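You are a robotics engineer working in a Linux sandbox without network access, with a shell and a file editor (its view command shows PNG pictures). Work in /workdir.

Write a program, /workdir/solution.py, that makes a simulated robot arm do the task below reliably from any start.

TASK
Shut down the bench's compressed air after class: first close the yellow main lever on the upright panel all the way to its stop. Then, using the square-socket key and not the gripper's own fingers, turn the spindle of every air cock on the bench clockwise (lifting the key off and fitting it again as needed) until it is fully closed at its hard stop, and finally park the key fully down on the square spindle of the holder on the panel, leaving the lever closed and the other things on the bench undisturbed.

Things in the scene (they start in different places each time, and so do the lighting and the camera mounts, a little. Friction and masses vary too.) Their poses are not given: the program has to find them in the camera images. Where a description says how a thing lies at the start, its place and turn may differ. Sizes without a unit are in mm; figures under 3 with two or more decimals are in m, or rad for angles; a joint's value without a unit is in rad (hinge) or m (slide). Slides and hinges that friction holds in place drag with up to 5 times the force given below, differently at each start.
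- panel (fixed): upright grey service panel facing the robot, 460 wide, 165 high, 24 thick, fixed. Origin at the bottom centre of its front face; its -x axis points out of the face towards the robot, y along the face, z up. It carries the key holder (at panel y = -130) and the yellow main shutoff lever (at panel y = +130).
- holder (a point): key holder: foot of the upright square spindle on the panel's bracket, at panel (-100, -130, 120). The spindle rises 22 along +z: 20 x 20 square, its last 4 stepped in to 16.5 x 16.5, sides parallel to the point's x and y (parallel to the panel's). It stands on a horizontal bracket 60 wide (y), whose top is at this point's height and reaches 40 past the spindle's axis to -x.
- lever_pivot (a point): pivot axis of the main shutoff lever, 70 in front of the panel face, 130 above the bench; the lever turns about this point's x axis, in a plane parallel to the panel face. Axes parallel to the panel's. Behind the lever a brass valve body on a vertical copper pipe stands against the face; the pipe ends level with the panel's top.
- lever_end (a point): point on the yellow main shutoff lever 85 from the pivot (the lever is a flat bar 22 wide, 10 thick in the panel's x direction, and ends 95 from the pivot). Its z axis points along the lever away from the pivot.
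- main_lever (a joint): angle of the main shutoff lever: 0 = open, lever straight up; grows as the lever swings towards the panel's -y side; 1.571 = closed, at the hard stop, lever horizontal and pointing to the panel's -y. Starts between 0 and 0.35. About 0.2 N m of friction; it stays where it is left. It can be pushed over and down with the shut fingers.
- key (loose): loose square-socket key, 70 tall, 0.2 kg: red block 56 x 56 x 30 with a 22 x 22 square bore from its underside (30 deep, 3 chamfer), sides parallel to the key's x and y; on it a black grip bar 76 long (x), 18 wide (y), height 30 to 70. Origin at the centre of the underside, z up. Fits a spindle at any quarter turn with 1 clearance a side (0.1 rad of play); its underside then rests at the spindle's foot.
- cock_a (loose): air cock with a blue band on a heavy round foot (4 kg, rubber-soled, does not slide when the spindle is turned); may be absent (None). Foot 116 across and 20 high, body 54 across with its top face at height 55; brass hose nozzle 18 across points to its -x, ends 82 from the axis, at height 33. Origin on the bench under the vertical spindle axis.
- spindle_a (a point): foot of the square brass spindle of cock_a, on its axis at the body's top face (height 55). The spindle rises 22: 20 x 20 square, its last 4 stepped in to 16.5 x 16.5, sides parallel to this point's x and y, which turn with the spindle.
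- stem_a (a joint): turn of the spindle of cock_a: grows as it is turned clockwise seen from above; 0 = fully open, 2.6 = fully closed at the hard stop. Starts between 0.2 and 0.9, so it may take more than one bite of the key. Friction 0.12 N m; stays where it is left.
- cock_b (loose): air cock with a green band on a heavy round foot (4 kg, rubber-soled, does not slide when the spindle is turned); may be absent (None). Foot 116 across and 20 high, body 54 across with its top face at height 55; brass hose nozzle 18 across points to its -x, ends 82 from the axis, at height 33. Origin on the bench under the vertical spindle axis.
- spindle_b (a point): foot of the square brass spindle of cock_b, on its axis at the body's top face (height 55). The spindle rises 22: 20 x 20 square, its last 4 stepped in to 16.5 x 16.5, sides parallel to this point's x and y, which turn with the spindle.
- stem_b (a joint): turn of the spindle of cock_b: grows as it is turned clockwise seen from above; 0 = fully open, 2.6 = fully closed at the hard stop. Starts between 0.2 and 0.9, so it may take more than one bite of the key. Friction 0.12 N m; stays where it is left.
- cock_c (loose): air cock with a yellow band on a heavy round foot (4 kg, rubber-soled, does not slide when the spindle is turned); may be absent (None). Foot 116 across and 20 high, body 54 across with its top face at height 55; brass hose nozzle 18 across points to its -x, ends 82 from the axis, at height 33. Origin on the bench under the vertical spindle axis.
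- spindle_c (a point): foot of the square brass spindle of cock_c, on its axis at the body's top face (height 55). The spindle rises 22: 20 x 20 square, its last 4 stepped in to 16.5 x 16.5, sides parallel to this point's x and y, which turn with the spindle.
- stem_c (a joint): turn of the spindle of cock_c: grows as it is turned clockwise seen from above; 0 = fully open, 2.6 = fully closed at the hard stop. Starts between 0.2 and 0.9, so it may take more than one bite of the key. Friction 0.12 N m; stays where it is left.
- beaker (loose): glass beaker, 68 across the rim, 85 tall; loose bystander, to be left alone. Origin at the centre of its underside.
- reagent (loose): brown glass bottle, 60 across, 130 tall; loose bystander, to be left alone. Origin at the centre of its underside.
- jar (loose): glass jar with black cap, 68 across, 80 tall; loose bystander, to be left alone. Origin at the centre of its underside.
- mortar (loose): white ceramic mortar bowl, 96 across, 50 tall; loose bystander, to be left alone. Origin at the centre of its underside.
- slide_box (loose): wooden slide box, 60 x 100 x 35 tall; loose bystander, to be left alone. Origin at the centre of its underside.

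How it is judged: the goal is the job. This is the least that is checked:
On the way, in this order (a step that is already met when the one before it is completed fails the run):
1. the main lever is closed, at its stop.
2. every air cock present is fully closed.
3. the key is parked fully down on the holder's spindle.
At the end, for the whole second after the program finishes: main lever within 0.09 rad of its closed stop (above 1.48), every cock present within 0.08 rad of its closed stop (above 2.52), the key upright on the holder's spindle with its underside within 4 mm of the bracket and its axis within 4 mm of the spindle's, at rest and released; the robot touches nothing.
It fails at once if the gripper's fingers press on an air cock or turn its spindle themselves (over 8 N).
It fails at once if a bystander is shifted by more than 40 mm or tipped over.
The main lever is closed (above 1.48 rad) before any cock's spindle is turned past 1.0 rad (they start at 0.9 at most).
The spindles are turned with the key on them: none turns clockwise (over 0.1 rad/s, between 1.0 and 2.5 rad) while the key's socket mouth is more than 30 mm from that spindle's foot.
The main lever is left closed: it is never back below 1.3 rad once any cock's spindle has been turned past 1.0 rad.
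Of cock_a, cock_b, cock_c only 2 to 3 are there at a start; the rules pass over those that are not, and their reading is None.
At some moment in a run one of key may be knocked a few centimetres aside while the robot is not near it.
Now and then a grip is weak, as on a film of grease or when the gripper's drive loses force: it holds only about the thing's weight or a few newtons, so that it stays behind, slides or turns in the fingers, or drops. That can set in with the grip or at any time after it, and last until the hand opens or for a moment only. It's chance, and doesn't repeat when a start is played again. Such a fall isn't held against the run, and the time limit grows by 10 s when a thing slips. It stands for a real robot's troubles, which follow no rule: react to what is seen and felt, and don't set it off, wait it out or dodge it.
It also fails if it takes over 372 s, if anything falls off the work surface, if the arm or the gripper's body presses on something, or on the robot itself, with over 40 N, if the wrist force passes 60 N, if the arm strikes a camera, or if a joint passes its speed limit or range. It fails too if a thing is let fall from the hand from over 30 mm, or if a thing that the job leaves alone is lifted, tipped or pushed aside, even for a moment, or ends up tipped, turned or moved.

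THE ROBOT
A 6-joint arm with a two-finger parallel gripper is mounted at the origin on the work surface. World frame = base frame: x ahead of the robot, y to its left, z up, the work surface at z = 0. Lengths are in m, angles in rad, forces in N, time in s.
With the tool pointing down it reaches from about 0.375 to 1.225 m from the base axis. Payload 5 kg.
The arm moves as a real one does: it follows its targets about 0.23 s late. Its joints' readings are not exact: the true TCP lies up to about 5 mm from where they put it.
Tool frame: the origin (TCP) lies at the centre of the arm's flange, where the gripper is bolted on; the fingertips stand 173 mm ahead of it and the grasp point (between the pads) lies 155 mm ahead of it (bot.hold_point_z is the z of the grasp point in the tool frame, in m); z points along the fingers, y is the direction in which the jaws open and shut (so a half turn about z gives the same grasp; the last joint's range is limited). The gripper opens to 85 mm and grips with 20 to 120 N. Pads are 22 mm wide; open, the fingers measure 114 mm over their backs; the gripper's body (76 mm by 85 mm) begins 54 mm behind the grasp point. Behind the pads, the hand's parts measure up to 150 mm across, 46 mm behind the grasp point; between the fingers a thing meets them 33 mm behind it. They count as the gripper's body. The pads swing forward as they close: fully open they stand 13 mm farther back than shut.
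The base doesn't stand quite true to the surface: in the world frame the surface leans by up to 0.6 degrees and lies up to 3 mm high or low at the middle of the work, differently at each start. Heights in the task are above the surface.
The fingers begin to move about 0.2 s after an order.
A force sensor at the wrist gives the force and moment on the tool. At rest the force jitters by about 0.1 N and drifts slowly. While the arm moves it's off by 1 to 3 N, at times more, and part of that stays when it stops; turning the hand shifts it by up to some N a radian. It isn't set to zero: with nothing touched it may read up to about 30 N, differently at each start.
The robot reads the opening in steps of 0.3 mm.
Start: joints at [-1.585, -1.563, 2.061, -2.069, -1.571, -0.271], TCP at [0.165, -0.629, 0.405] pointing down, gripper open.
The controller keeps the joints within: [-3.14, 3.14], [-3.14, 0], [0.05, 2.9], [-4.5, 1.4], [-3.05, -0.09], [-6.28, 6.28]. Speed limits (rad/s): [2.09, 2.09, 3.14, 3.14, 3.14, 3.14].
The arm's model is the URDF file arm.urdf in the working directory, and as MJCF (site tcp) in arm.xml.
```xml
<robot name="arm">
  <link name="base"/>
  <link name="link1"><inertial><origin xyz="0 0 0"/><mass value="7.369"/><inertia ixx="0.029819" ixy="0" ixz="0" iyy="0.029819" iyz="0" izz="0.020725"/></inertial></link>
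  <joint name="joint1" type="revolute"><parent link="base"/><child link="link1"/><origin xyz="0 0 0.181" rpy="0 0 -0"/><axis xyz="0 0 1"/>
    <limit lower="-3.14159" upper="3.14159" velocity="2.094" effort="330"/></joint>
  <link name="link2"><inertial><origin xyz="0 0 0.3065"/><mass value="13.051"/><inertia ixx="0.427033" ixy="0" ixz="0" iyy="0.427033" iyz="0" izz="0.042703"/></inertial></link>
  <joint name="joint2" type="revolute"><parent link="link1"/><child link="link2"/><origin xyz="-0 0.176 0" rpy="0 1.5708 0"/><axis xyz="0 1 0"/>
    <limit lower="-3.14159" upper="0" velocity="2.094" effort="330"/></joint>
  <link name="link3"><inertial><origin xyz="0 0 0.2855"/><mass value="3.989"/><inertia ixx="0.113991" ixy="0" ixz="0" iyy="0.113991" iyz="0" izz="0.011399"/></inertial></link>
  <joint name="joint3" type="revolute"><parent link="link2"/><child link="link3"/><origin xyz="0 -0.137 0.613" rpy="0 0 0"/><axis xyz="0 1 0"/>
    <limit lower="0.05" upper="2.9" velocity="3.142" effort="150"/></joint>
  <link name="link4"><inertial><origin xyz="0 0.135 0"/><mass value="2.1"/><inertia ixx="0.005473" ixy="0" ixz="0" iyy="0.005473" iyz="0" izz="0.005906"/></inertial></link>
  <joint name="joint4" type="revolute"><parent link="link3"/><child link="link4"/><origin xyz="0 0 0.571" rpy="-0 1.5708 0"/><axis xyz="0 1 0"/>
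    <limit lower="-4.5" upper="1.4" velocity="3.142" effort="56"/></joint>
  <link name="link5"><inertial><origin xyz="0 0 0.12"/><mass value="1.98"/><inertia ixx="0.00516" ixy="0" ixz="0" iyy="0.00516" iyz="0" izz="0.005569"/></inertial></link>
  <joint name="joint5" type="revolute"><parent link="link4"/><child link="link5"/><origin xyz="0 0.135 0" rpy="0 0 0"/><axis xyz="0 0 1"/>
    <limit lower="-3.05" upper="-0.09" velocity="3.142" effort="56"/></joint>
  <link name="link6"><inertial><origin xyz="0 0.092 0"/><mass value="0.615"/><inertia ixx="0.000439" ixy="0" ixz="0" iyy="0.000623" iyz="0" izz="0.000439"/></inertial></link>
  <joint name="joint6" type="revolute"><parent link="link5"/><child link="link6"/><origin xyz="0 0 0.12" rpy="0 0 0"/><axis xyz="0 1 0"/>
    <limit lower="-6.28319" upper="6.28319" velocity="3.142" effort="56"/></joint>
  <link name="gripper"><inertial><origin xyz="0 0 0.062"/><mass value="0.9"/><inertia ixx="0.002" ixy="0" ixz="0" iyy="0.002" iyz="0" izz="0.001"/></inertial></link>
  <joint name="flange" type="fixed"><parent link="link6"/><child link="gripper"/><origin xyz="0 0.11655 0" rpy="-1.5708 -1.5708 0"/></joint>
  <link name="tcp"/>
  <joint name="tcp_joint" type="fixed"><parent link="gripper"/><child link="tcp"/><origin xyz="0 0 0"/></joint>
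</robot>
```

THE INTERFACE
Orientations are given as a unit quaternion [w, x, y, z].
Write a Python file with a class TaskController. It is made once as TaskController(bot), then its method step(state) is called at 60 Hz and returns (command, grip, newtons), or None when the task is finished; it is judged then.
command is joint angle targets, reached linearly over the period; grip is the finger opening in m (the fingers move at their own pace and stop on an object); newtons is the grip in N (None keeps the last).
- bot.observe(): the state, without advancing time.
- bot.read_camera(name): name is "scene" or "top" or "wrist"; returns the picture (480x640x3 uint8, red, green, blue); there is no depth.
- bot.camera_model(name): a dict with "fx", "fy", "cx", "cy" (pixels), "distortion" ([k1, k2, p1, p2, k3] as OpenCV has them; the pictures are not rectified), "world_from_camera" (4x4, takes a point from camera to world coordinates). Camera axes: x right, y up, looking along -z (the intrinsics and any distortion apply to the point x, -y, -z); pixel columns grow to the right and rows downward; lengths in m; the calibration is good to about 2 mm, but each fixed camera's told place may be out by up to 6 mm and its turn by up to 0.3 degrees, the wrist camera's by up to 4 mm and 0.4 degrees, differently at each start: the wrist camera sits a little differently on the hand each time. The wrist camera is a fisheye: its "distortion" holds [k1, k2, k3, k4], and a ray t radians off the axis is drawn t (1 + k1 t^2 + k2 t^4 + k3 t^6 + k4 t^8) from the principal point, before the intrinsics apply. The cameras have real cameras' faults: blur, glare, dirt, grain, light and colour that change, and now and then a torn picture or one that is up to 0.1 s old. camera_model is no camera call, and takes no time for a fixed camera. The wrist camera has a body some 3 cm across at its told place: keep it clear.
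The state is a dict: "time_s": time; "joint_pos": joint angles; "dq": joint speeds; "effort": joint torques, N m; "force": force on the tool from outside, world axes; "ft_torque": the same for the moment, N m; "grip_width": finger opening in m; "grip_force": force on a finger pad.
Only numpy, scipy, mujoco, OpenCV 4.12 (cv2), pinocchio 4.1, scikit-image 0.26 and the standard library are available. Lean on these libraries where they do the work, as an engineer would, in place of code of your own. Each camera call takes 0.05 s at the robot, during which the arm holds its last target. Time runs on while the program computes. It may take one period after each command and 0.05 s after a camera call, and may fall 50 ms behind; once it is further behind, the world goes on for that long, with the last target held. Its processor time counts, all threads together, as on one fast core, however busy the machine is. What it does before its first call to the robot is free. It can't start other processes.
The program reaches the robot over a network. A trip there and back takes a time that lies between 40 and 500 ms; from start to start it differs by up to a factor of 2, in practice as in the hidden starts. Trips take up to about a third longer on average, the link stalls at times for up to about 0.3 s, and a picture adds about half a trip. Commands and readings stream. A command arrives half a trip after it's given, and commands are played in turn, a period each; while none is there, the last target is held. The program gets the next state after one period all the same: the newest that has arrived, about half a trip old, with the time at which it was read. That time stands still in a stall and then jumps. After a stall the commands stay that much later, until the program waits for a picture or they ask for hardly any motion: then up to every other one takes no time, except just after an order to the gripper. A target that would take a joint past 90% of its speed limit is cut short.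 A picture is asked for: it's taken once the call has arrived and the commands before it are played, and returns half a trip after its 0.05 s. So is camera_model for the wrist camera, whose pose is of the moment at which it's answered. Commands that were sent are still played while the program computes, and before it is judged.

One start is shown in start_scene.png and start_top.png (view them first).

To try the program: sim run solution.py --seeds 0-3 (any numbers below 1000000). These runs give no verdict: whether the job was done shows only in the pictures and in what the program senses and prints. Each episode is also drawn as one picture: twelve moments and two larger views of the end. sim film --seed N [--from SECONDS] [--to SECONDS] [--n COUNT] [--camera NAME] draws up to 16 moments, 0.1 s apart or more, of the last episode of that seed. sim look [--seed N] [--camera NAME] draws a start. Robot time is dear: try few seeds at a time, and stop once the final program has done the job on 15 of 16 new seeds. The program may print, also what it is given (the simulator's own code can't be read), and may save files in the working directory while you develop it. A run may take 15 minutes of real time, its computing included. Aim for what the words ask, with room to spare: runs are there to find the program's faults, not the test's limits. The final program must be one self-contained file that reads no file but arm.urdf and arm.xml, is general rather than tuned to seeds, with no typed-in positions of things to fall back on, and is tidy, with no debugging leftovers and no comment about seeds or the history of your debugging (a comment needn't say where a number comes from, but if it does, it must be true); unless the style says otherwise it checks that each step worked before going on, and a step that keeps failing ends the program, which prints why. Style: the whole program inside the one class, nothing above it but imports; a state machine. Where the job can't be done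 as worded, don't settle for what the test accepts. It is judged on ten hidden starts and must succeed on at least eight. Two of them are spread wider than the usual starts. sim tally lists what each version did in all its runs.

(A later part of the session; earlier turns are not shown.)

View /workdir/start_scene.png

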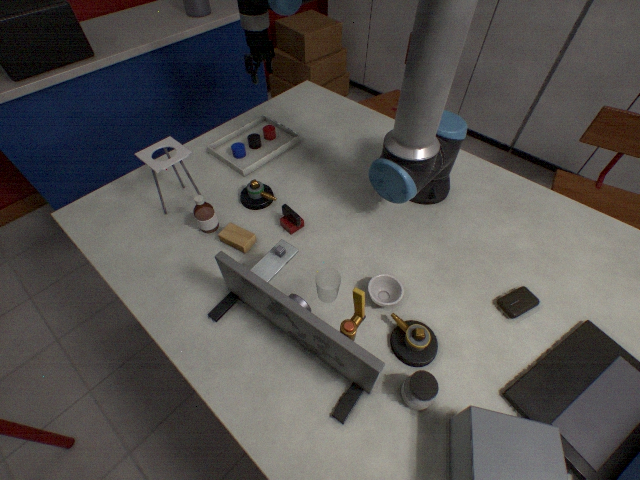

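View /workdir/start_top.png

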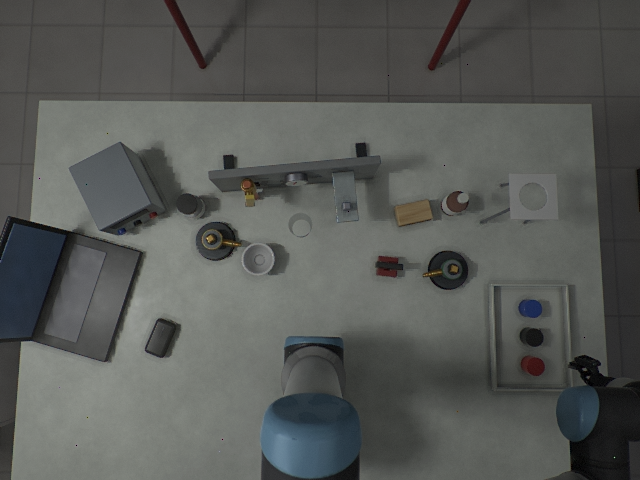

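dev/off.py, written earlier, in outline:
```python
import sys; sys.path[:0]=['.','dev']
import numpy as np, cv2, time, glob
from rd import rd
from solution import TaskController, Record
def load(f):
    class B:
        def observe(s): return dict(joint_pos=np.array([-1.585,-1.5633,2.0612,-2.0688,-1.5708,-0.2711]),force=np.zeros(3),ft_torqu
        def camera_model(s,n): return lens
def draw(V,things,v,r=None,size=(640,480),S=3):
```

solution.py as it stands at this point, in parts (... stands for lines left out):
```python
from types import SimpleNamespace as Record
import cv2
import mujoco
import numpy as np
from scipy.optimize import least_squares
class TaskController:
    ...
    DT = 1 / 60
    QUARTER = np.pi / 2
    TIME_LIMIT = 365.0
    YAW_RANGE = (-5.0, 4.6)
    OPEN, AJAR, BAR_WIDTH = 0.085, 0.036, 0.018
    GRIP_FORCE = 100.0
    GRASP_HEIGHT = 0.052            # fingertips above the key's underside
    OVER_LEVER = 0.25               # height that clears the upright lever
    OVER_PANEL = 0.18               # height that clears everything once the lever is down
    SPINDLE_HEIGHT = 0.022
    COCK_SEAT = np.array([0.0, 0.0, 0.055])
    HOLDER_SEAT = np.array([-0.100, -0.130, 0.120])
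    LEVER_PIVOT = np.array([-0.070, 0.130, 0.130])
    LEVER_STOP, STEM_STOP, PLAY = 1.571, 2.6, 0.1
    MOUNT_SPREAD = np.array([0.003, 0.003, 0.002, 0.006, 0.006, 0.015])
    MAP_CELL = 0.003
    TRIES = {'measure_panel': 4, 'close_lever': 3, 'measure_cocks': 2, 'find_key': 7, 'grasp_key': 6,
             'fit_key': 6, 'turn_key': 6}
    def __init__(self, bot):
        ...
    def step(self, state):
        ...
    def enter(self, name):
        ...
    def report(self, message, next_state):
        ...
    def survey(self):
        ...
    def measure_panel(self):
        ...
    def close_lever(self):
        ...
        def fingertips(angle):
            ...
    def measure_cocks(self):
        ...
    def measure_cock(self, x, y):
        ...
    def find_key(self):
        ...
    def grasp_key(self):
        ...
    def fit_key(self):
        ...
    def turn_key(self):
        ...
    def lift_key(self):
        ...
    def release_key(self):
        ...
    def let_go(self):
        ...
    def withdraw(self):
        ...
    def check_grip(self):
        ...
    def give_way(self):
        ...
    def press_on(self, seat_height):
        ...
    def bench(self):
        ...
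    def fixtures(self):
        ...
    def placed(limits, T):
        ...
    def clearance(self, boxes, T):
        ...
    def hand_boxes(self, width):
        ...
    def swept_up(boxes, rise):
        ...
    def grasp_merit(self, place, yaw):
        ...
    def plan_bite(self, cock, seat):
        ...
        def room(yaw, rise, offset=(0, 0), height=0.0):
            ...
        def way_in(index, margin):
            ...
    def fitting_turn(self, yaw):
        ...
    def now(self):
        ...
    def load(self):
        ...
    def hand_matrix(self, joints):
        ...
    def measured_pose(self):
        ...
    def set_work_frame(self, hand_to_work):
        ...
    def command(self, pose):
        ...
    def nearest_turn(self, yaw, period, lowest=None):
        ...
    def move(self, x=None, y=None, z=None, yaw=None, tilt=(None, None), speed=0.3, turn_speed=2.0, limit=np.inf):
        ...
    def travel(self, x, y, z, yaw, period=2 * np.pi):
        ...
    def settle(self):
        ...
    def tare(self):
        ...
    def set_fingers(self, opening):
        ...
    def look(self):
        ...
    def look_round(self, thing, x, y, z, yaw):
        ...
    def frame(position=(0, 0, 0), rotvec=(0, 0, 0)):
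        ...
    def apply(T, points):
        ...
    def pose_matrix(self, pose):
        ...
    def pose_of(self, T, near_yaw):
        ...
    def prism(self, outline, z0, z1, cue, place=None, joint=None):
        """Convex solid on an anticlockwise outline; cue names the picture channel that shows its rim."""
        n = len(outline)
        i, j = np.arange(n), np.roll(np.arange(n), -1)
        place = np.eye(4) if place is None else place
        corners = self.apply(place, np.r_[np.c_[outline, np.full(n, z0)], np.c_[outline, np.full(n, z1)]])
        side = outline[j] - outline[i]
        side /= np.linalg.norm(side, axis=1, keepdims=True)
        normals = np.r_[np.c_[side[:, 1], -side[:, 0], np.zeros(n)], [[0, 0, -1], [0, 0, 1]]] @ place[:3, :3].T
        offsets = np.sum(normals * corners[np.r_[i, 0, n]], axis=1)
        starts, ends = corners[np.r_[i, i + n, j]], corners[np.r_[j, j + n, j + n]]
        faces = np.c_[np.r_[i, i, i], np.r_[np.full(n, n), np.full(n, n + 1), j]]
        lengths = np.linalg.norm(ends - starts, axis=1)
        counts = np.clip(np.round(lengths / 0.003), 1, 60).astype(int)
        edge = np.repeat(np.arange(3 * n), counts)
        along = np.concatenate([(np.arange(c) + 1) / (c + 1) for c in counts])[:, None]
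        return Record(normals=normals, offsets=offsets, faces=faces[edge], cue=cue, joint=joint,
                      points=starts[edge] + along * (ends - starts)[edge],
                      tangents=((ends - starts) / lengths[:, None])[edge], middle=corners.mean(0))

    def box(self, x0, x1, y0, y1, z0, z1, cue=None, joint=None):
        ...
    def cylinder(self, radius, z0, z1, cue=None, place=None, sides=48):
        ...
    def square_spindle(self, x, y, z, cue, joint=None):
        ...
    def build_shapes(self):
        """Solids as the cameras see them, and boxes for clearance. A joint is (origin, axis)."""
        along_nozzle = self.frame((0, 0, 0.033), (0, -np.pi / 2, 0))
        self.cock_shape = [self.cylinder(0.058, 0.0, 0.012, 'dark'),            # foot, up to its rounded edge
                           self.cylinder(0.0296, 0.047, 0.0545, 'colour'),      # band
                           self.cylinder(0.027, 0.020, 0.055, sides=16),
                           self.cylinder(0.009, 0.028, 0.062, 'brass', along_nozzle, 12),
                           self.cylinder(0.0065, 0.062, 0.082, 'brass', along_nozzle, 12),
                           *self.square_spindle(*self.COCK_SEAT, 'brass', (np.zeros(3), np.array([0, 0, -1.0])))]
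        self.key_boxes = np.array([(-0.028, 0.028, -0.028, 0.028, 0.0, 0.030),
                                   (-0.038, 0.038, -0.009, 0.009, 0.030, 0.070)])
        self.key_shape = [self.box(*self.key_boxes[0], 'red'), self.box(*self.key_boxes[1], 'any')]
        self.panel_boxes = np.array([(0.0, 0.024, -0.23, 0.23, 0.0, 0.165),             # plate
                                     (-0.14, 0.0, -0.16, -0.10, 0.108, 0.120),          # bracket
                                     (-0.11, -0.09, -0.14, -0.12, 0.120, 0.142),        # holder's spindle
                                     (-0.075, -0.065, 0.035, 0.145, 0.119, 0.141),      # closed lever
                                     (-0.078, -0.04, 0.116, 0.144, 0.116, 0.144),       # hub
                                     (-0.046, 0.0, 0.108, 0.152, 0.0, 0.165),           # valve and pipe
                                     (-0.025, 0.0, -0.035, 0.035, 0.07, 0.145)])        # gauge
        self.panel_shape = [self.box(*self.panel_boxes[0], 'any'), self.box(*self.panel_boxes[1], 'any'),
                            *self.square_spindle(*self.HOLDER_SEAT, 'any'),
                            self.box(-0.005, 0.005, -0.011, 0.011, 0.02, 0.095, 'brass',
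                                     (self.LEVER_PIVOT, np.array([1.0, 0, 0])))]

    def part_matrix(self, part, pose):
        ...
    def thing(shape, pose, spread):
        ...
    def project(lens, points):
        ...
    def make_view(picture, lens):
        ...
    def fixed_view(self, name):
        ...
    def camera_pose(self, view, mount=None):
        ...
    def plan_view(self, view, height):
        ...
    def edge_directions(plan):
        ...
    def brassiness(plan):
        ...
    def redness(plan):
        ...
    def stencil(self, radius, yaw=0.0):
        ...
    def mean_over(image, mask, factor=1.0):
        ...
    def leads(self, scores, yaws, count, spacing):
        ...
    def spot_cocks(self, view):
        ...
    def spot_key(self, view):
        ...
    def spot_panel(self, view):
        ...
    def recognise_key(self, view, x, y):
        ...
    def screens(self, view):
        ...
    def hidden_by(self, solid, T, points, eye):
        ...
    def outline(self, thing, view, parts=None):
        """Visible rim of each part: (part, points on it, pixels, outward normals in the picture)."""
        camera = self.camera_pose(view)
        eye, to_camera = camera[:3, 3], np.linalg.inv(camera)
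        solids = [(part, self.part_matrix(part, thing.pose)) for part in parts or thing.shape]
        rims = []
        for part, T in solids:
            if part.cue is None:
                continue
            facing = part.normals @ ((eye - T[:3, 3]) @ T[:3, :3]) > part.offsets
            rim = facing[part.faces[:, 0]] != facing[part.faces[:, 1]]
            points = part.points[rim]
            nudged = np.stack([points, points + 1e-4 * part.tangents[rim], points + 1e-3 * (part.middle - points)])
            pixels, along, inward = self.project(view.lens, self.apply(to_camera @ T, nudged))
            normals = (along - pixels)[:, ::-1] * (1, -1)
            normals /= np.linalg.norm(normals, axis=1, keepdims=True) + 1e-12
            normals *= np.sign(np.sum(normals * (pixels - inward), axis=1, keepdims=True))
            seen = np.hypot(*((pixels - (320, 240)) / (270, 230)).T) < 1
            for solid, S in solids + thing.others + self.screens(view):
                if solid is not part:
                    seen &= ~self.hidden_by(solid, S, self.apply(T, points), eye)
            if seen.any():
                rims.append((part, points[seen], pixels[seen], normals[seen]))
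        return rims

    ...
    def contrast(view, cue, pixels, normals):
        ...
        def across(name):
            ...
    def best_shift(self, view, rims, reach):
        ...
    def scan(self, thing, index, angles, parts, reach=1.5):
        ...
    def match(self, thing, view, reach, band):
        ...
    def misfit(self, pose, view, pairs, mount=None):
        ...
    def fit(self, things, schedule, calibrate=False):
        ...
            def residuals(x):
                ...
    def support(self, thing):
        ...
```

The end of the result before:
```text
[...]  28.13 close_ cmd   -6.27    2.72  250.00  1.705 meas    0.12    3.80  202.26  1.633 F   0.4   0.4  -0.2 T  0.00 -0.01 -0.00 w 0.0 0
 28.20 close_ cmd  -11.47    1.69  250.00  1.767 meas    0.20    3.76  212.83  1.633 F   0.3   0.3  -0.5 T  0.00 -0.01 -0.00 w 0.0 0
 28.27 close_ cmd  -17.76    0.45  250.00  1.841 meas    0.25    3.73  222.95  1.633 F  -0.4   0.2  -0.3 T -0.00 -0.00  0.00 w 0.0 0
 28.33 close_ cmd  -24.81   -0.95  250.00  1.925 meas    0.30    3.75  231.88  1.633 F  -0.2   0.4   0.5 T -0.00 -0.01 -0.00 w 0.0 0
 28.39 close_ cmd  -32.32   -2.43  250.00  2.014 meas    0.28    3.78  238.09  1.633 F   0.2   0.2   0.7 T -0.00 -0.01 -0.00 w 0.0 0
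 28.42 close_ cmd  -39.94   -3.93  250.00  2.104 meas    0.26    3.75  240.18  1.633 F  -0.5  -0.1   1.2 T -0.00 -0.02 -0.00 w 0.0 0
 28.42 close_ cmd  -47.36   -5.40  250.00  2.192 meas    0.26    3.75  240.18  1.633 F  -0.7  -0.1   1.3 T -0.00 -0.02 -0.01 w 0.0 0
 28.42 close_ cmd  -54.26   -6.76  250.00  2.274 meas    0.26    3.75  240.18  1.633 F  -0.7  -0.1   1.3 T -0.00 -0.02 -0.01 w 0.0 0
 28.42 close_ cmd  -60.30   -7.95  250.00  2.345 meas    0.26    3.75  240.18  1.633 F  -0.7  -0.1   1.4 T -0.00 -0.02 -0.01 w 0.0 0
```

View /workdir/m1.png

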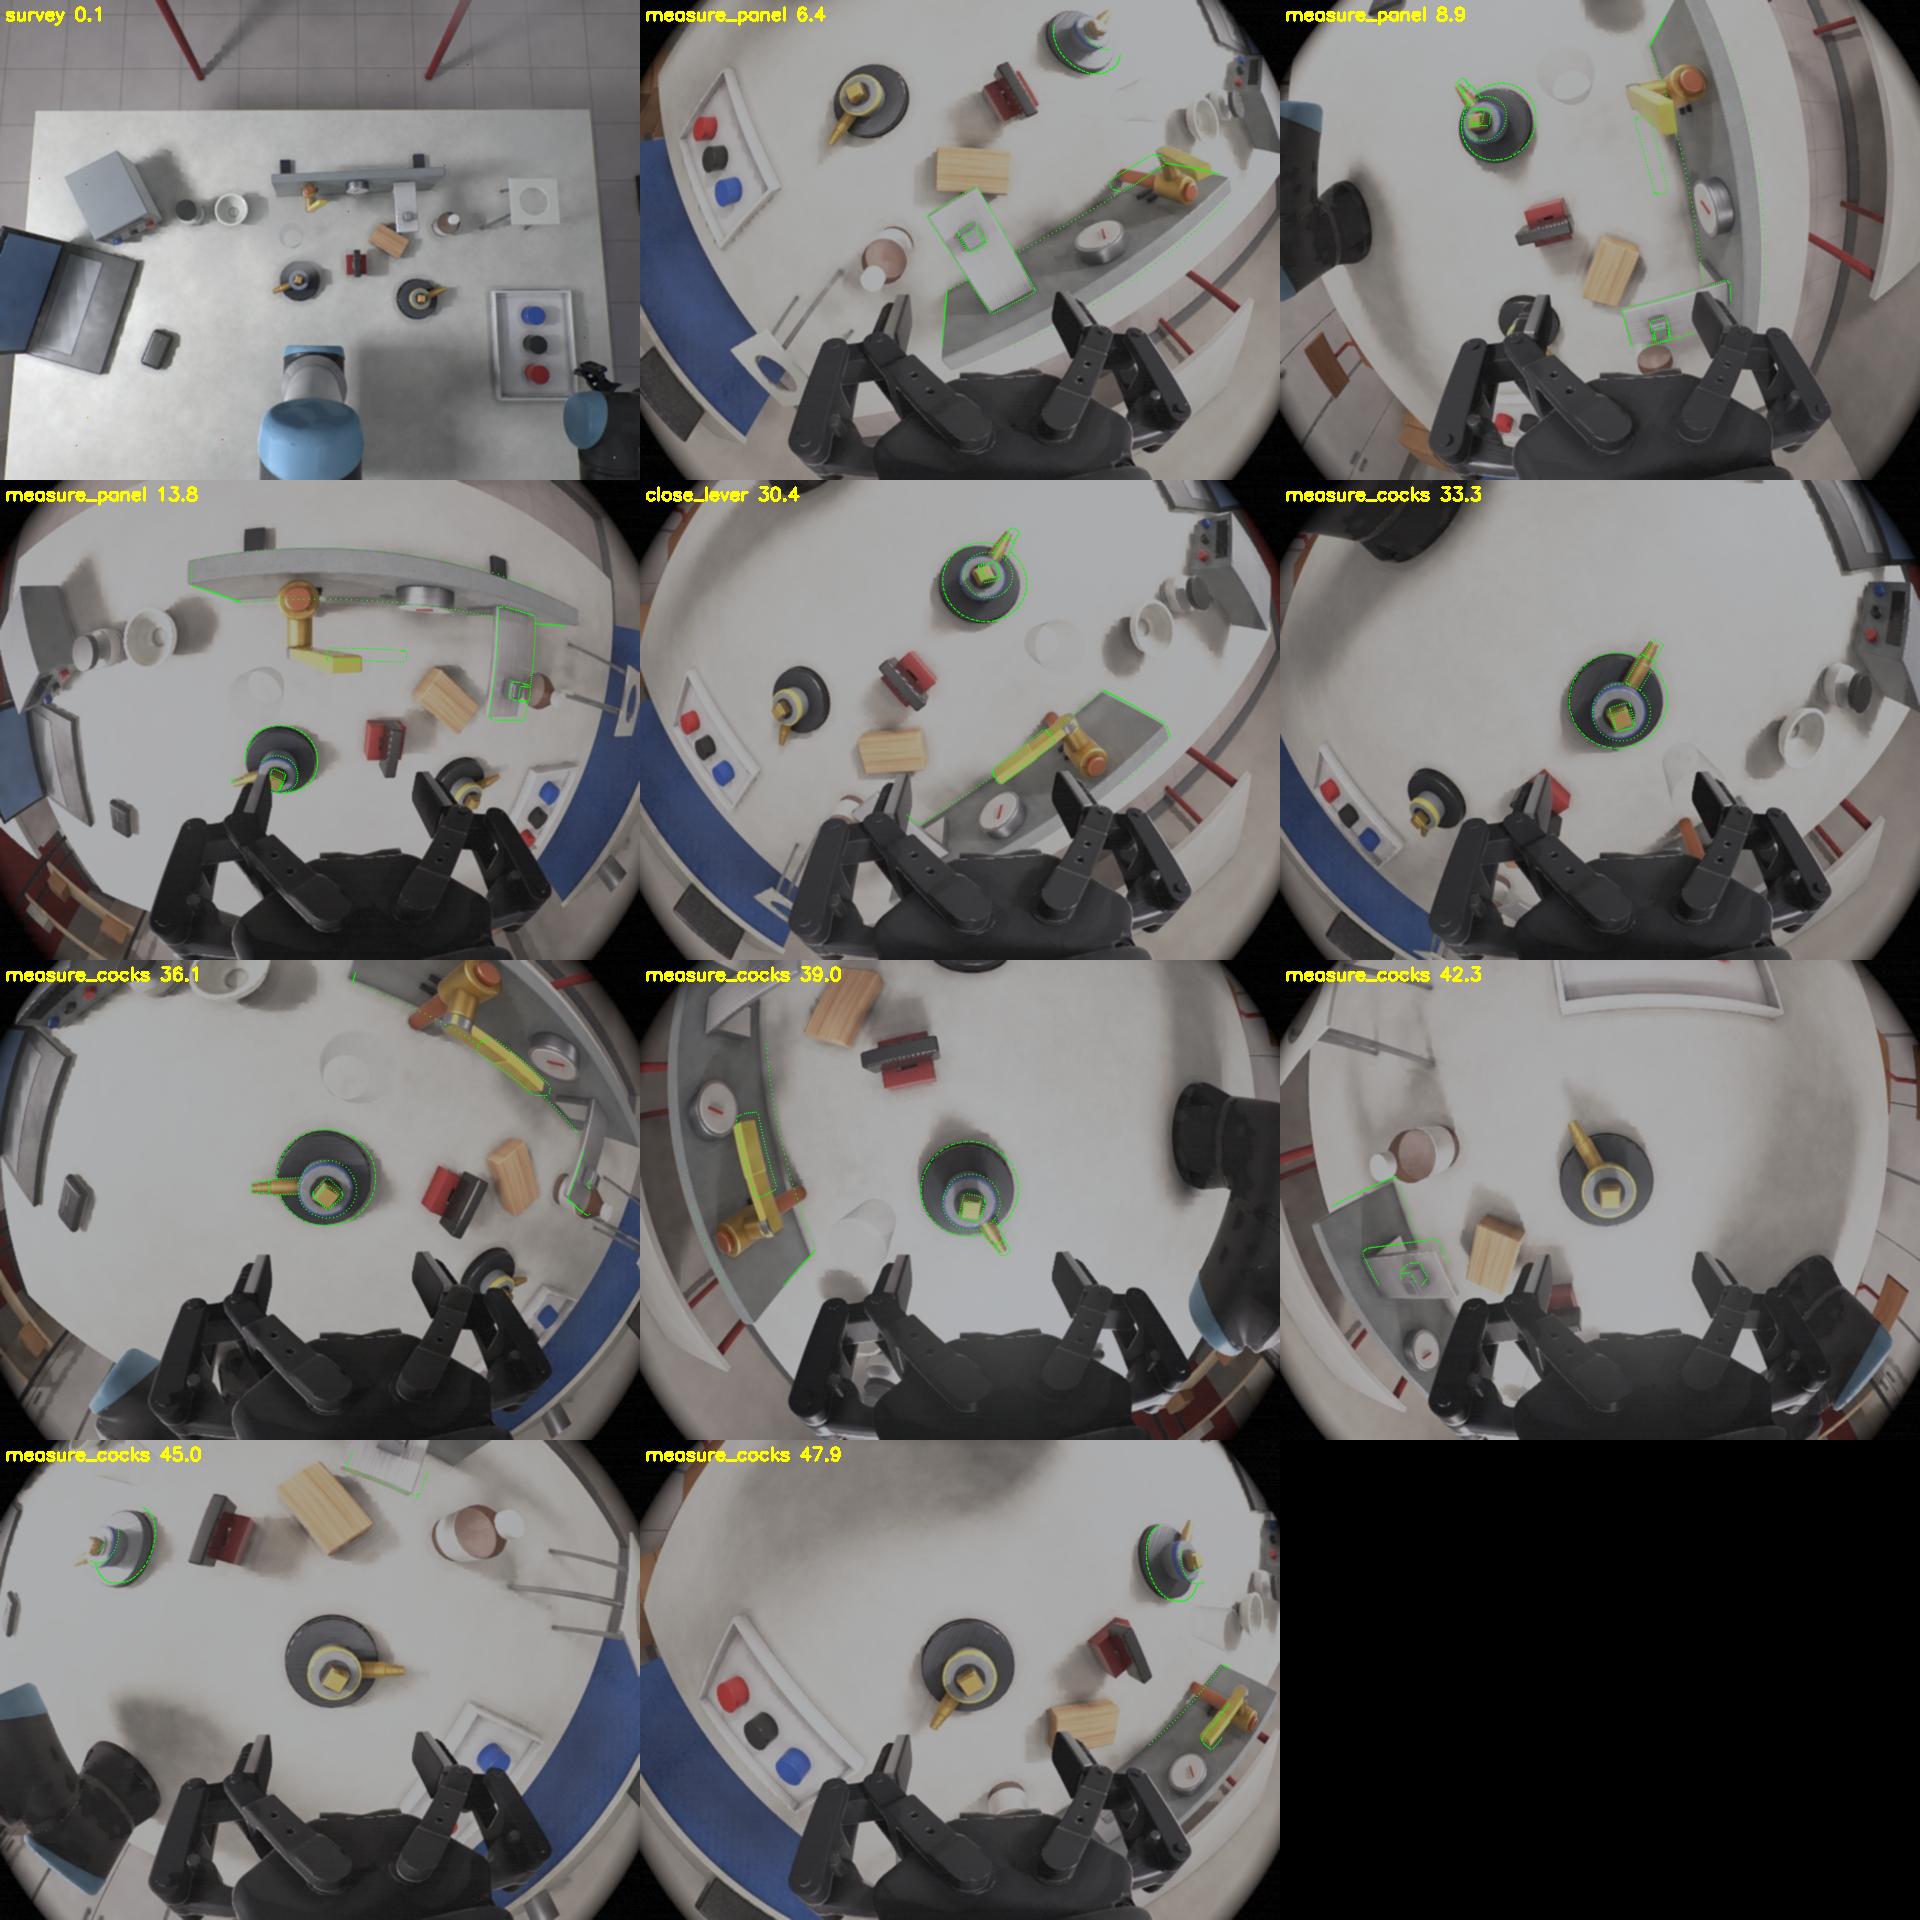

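```bash
cd /workdir; python - <<'E'
s=open('solution.py').read()
s=s.replace("""cue=cue, joint=joint,
                      points""","""cue=cue, joint=joint, creases=False,
                      points""")
s=s.replace("""(self.LEVER_PIVOT, np.array([1.0, 0, 0])))]
""","""(self.LEVER_PIVOT, np.array([1.0, 0, 0])))]
        self.panel_shape[0].creases = True
""")
s=s.replace("""            rim = facing[part.faces[:, 0]] != facing[part.faces[:, 1]]
""","""            rim = facing[part.faces].any(1) if part.creases else facing[part.faces].sum(1) == 1
""")
open('solution.py','w').write(s)
E
cat > dev/t4.py <<'E'
from off import *
V=load('data/run_7036521978.pkl'); W=V.views; V.mount_error=np.zeros(6)
pl=V.spot_panel(W[0]); cl=V.spot_cocks(W[0]); print(pl,cl,V.spot_key(W[0]))
_,x,y,yaw=pl[0]
P=V.thing(V.panel_shape[:-1],[x,y,0,yaw,0,0,.17],[0.03, 0.03, 0.005, 0.05, 0.007, 0.007, 0.3]); P.views=W[1:4]
V.fit([P],[(36,5),(9,4)]); print(P.pose,V.support(P))
V.fit([P],[(6,4),(0,3),(0,2)],True); print(P.pose,V.support(P),V.mount_error); V.mount_error*=0
Cs=[]
for c in cl[:2]:
    C=V.thing(V.cock_shape[:3],[*c[1:3],0,0,0,0,0],[.02,.02,.005,0,.005,.005,0]); C.views=W[1:4]; V.fit([C],[(15,4)]); Cs.append(C)
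V.fit([P,*Cs],[(9,4),(4.5,3),(0,3),(0,2)],True); print(P.pose,V.support(P),V.mount_error,[(c.pose,V.support(c)) for c in Cs])
for t in Cs+[P]: t.views=W[1:]
V.fit([P,*Cs],[(4.5,3),(0,3),(0,2)],True); print(P.pose,V.support(P),V.mount_error,[(c.pose,V.support(c)) for c in Cs])
sheet('m1.png',[draw(V,[P,*Cs],v) for v in W[1:10]])
E
OMP_NUM_THREADS=1 python dev/t4.py
```

View /workdir/m1.png

```text
[array([ 2.0244,  0.696 , -0.12  ,  0.03  ]), array([ 1.3118,  0.348 , -0.402 , -0.42  ]), array([ 1.243,  0.396, -0.411, -0.06 ]), array([ 1.2416,  0.657 , -0.132 , -0.24  ])] [array([ 0.7909,  0.381 , -0.294 ,  0.    ]), array([0.7271, 0.435 , 0.042 , 0.    ]), array([ 0.2409,  0.474 , -0.141 ,  0.    ]), array([0.2374, 0.702 , 0.003 , 0.    ])] [array([ 0.979,  0.48 , -0.12 ,  0.   ]), array([ 0.3595,  0.15  , -0.6   ,  1.3963]), array([0.1535, 0.594 , 0.498 , 2.7925])]
[ 0.6929 -0.1195  0.0117  0.0336 -0.0028 -0.0065  0.17  ] 0.4987057808455565
[ 0.6931 -0.1189  0.0026  0.0574  0.0044 -0.0005  0.17  ] 0.7251223491027733 [-0.0026  0.0022 -0.0001 -0.0052  0.0004  0.0237]
[ 0.6916 -0.1161  0.004   0.0477  0.0179  0.0103  0.17  ] 0.6752618855761483 [-0.0041  0.0036 -0.0005  0.     -0.0096  0.0075] [(array([ 0.3819, -0.2952, -0.0009,  0.    , -0.0002,  0.0005,  0.    ]), np.float64(0.956268221574344)), (array([ 0.4354,  0.0445,  0.0032,  0.    ,  0.0014, -0.0024,  0.    ]), np.float64(0.9488272921108742))]
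[ 0.6966 -0.1169  0.0036  0.0443  0.0084 -0.0172  0.17  ] 0.7275434243176179 [-0.0039  0.0032 -0.0006  0.0003 -0.0102  0.0127] [(array([ 0.3831, -0.2968, -0.0008,  0.    , -0.0045,  0.0004,  0.    ]), np.float64(0.9047619047619048)), (array([ 0.4351,  0.0438,  0.0035,  0.    ,  0.0042, -0.0061,  0.    ]), np.float64(0.9379895561357703))]
```

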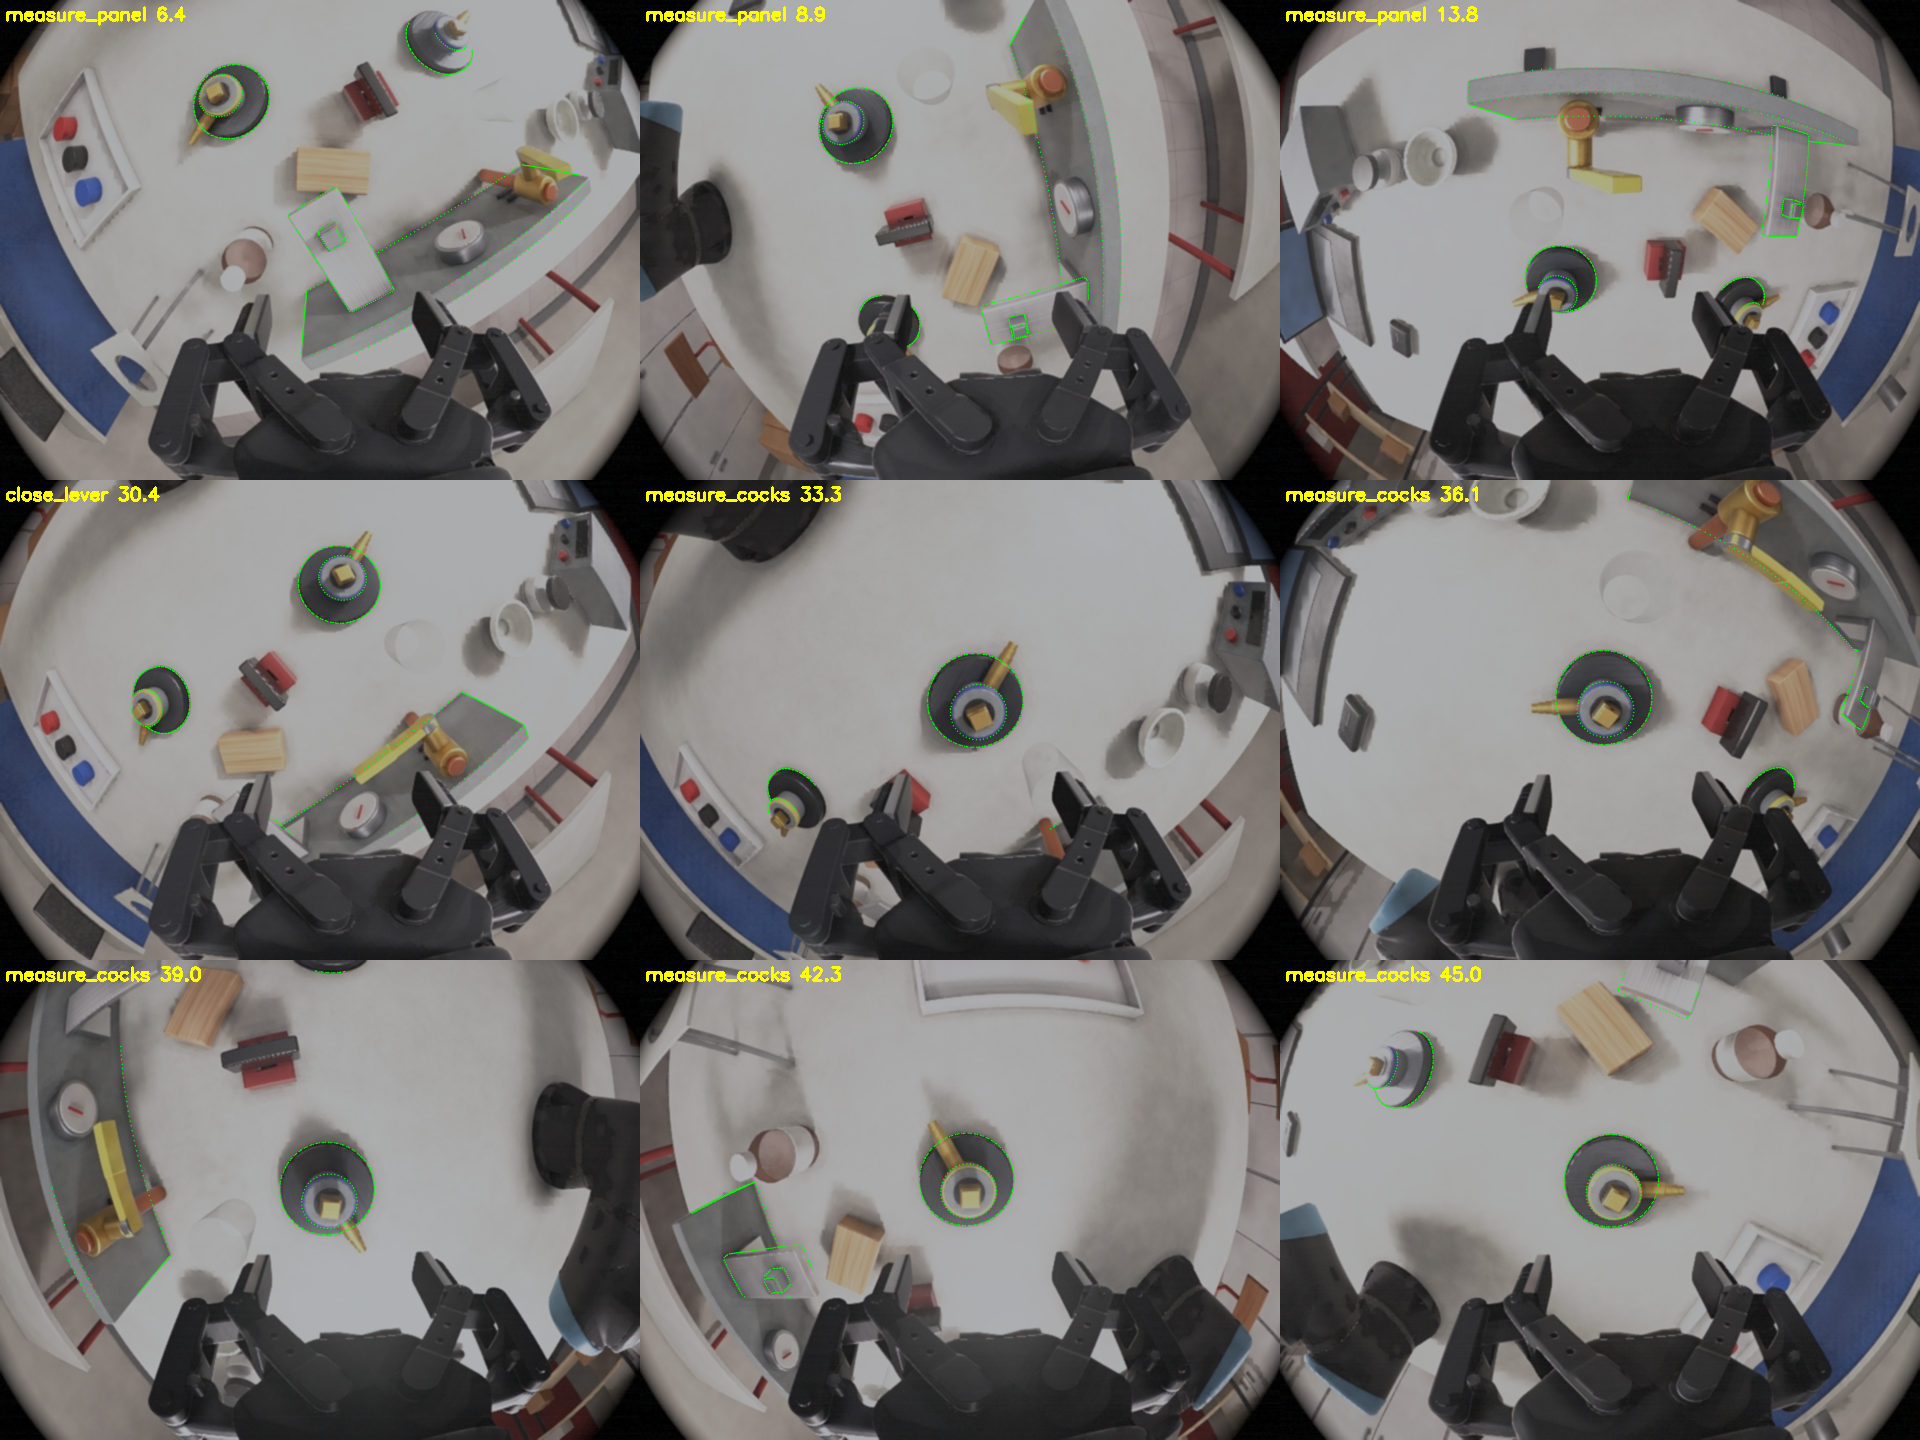

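```bash
cd /workdir; cat > dev/t5.py <<'E'
from off import *
import pickle
from scipy.optimize import least_squares
def ik(V,H):
    r=np.hypot(*H[:2,3]); q1=np.arctan2(H[1,3],H[0,3])-np.arcsin(.174/r); yaw=np.arctan2(H[1,0],H[0,0])
    V.joints=np.array([q1,-1.7,2.2,-2.07,-1.57,q1-yaw])
    for _ in range(5): V.command(V.pose_of(H,0))
    return V.joints.copy()
def study(V,W,p,cs):
    for v in W: v.q=ik(V,v.hand); v.lens0=v.lens
    V.mount_error=np.zeros(6)
    P=V.thing(V.panel_shape[:-1],[*p,0,0,.17],[0.03, 0.03, 0.005, 0.05, 0.007, 0.007, 0]); P.views=W
    Cs=[V.thing(V.cock_shape[:3],[*c[:2],0,0,0,0,0],[.02,.02,.005,0,.005,.005,0]) for c in cs]
    for C in Cs: C.views=W
    T=[P,*Cs]; V.fit(T,[(15,4),(9,4),(4.5,3),(0,3),(0,2)],True)
    base=np.concatenate([t.pose for t in T]+[V.mount_error,np.zeros(4+5)]); n=7*len(T)
    for name,ex in [('none',[0]*9),('joints',[.005]*4+[0]*5),('lens',[0]*4+[.01,.003,3,3,.01]),('both',[.005]*4+[.01,.003,3,3,.01])]:
        sp=np.concatenate([t.spread for t in T]+[V.MOUNT_SPREAD,ex]); val=base.copy(); pr=np.concatenate([t.guess for t in T]+[np.zeros(15)]); fr=sp>0
        def put():
            e=val[-9:]
            for v in W:
                v.hand=V.hand_matrix(v.q+np.r_[0,e[:4],0]); l=v.lens0
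                v.lens=dict(fx=l['fx']*(1+e[4]+e[5]),fy=l['fy']*(1+e[4]-e[5]),cx=l['cx']+e[6],cy=l['cy']+e[7],distortion=l['distortion']+[e[8],0,0,0])
            for i,t in enumerate(T): t.pose=val[7*i:7*i+7].copy()
            V.mount_error=val[n:n+6].copy()
        for band in (3,3,2,2):
            put(); sets=[(t,v,p) for t in T for v in W if (p:=V.match(t,v,0,band))]; w=np.concatenate([q[4] for _,_,p in sets for q in p])
            def res(x):
                val[fr]=pr[fr]+x*sp[fr]; put(); e=np.concatenate([V.misfit(t.pose,v,p) for t,v,p in sets]); return np.r_[.6*w*np.sign(e)*np.sqrt(np.log1p((3*e/band)**2)),x]
            r=least_squares(res,(val-pr)[fr]/sp[fr],x_scale='jac',max_nfev=8); res(r.x)
        print(name,round(r.cost),'mount',V.mount_error,'ex',val[-9:],'\n     ',P.pose[:6],np.array([V.support(t) for t in T]),Cs[0].pose[:3])
V=load('data/run_7036521978.pkl'); study(V,V.views[1:],[.695,-.117,0,.045],[(.383,-.296),(.435,.044)])
for f,p in zip(sorted(glob.glob('data/sv_*')),([.631,.136,0,-.04],[.698,-.015,0,.097])):
    d=pickle.load(open(f,'rb')); W=[]
    for _,im,m,T in d['views']:
        v=V.make_view(im,m); v.hand=T@V.flange_to_hand; v.width=.085; v.held=None; W.append(v)
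    study(V,W,p,d['C'])
E
OMP_NUM_THREADS=1 python dev/t5.py
```

```text
none 188 mount [-0.0038  0.0031 -0.0005  0.0005 -0.0099  0.0127] ex [0. 0. 0. 0. 0. 0. 0. 0. 0.] 
      [ 0.6967 -0.1167  0.0033  0.0446  0.0106 -0.0177] [0.7199 0.9045 0.938 ] [ 0.3831 -0.2968 -0.0008]
joints 178 mount [-0.0034  0.0028 -0.0003  0.0009 -0.0083  0.0075] ex [ 0.0022  0.0017 -0.0014 -0.0078  0.      0.      0.      0.      0.    ] 
      [ 0.6938 -0.1203  0.0013  0.0363  0.0027 -0.0134] [0.7296 0.9599 0.938 ] [ 0.3796 -0.2982  0.0005]
lens 185 mount [-0.004   0.0033 -0.0008  0.0025 -0.0043  0.0133] ex [ 0.      0.      0.      0.     -0.0024 -0.0004 -1.5652 -0.7915  0.0014] 
      [ 0.6967 -0.1167  0.0037  0.0443  0.0101 -0.0183] [0.7166 0.9192 0.9327] [ 0.3832 -0.2968 -0.0001]
both 176 mount [-0.0037  0.0029  0.0006 -0.0011 -0.0048  0.0073] ex [ 0.0032  0.0007  0.0005 -0.0088  0.0051 -0.0007 -1.115   0.7888  0.002 ] 
      [ 0.6931 -0.1206 -0.0009  0.0352  0.0012 -0.0089] [0.7476 0.9577 0.9418] [ 0.3791 -0.2982 -0.001 ]
none 371 mount [-0.0009  0.0004  0.      0.0004 -0.0032  0.0153] ex [0. 0. 0. 0. 0. 0. 0. 0. 0.] 
      [ 0.6329  0.136   0.0031 -0.0375  0.0077 -0.0196] [0.7268 0.8617 0.8838 0.6978] [ 0.5682 -0.2638  0.0002]
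joints 275 mount [-0.0013 -0.0005 -0.0003  0.0031 -0.0041  0.0092] ex [ 0.004  -0.0034  0.0059 -0.0103  0.      0.      0.      0.      0.    ] 
      [ 0.6318  0.1316  0.0015 -0.0442  0.0077 -0.0151] [0.7322 0.9342 0.9215 0.7355] [ 0.5643 -0.2672  0.0004]
lens 362 mount [-0.0014 -0.0002 -0.0018  0.0025  0.0003  0.0156] ex [ 0.      0.      0.      0.     -0.0134  0.001  -1.3205 -0.6999  0.0048] 
      [ 0.6329  0.1363  0.0052 -0.0365  0.0106 -0.0223] [0.7217 0.8726 0.9134 0.7024] [ 0.5682 -0.2638  0.0028]
both 264 mount [-0.0012 -0.0009 -0.0001 -0.0012 -0.0041  0.0087] ex [ 0.0053 -0.005   0.0083 -0.0115 -0.0002 -0.0004  0.039   1.4393  0.0029] 
      [ 0.6318  0.1311  0.0009 -0.0452  0.0064 -0.0134] [0.7235 0.9353 0.9129 0.7352] [ 0.5638 -0.2676  0.0003]
none 231 mount [0.0002 0.0023 0.0011 0.0033 0.005  0.0219] ex [0. 0. 0. 0. 0. 0. 0. 0. 0.] 
      [ 0.6992 -0.0144  0.0007  0.0981  0.0099 -0.015 ] [0.7619 0.9533 0.84  ] [ 0.4343 -0.3628 -0.0039]
joints 202 mount [-0.0013  0.0031  0.0012  0.001   0.001   0.0146] ex [ 0.0016 -0.0011  0.0005 -0.0078  0.      0.      0.      0.      0.    ] 
      [ 0.6985 -0.0184 -0.0002  0.0931  0.008  -0.0122] [0.7734 0.9614 0.8464] [ 0.4314 -0.3651 -0.0029]
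lens 222 mount [-0.      0.0024  0.0006  0.0033  0.0051  0.0218] ex [ 0.      0.      0.      0.     -0.0041  0.0005 -0.2326 -0.3161 -0.0004] 
      [ 0.6994 -0.0142  0.0016  0.0981  0.0111 -0.0171] [0.7668 0.9573 0.835 ] [ 0.4343 -0.3628 -0.0026]
both 203 mount [-0.0012  0.0028  0.0018 -0.0018  0.0028  0.0141] ex [ 0.0041 -0.0021  0.0017 -0.0091  0.0027 -0.0005 -0.4093  1.0656  0.0009] 
      [ 0.6981 -0.019  -0.0019  0.0924  0.0073 -0.0082] [0.7686 0.9638 0.8543] [ 0.4308 -0.3653 -0.004 ]
```

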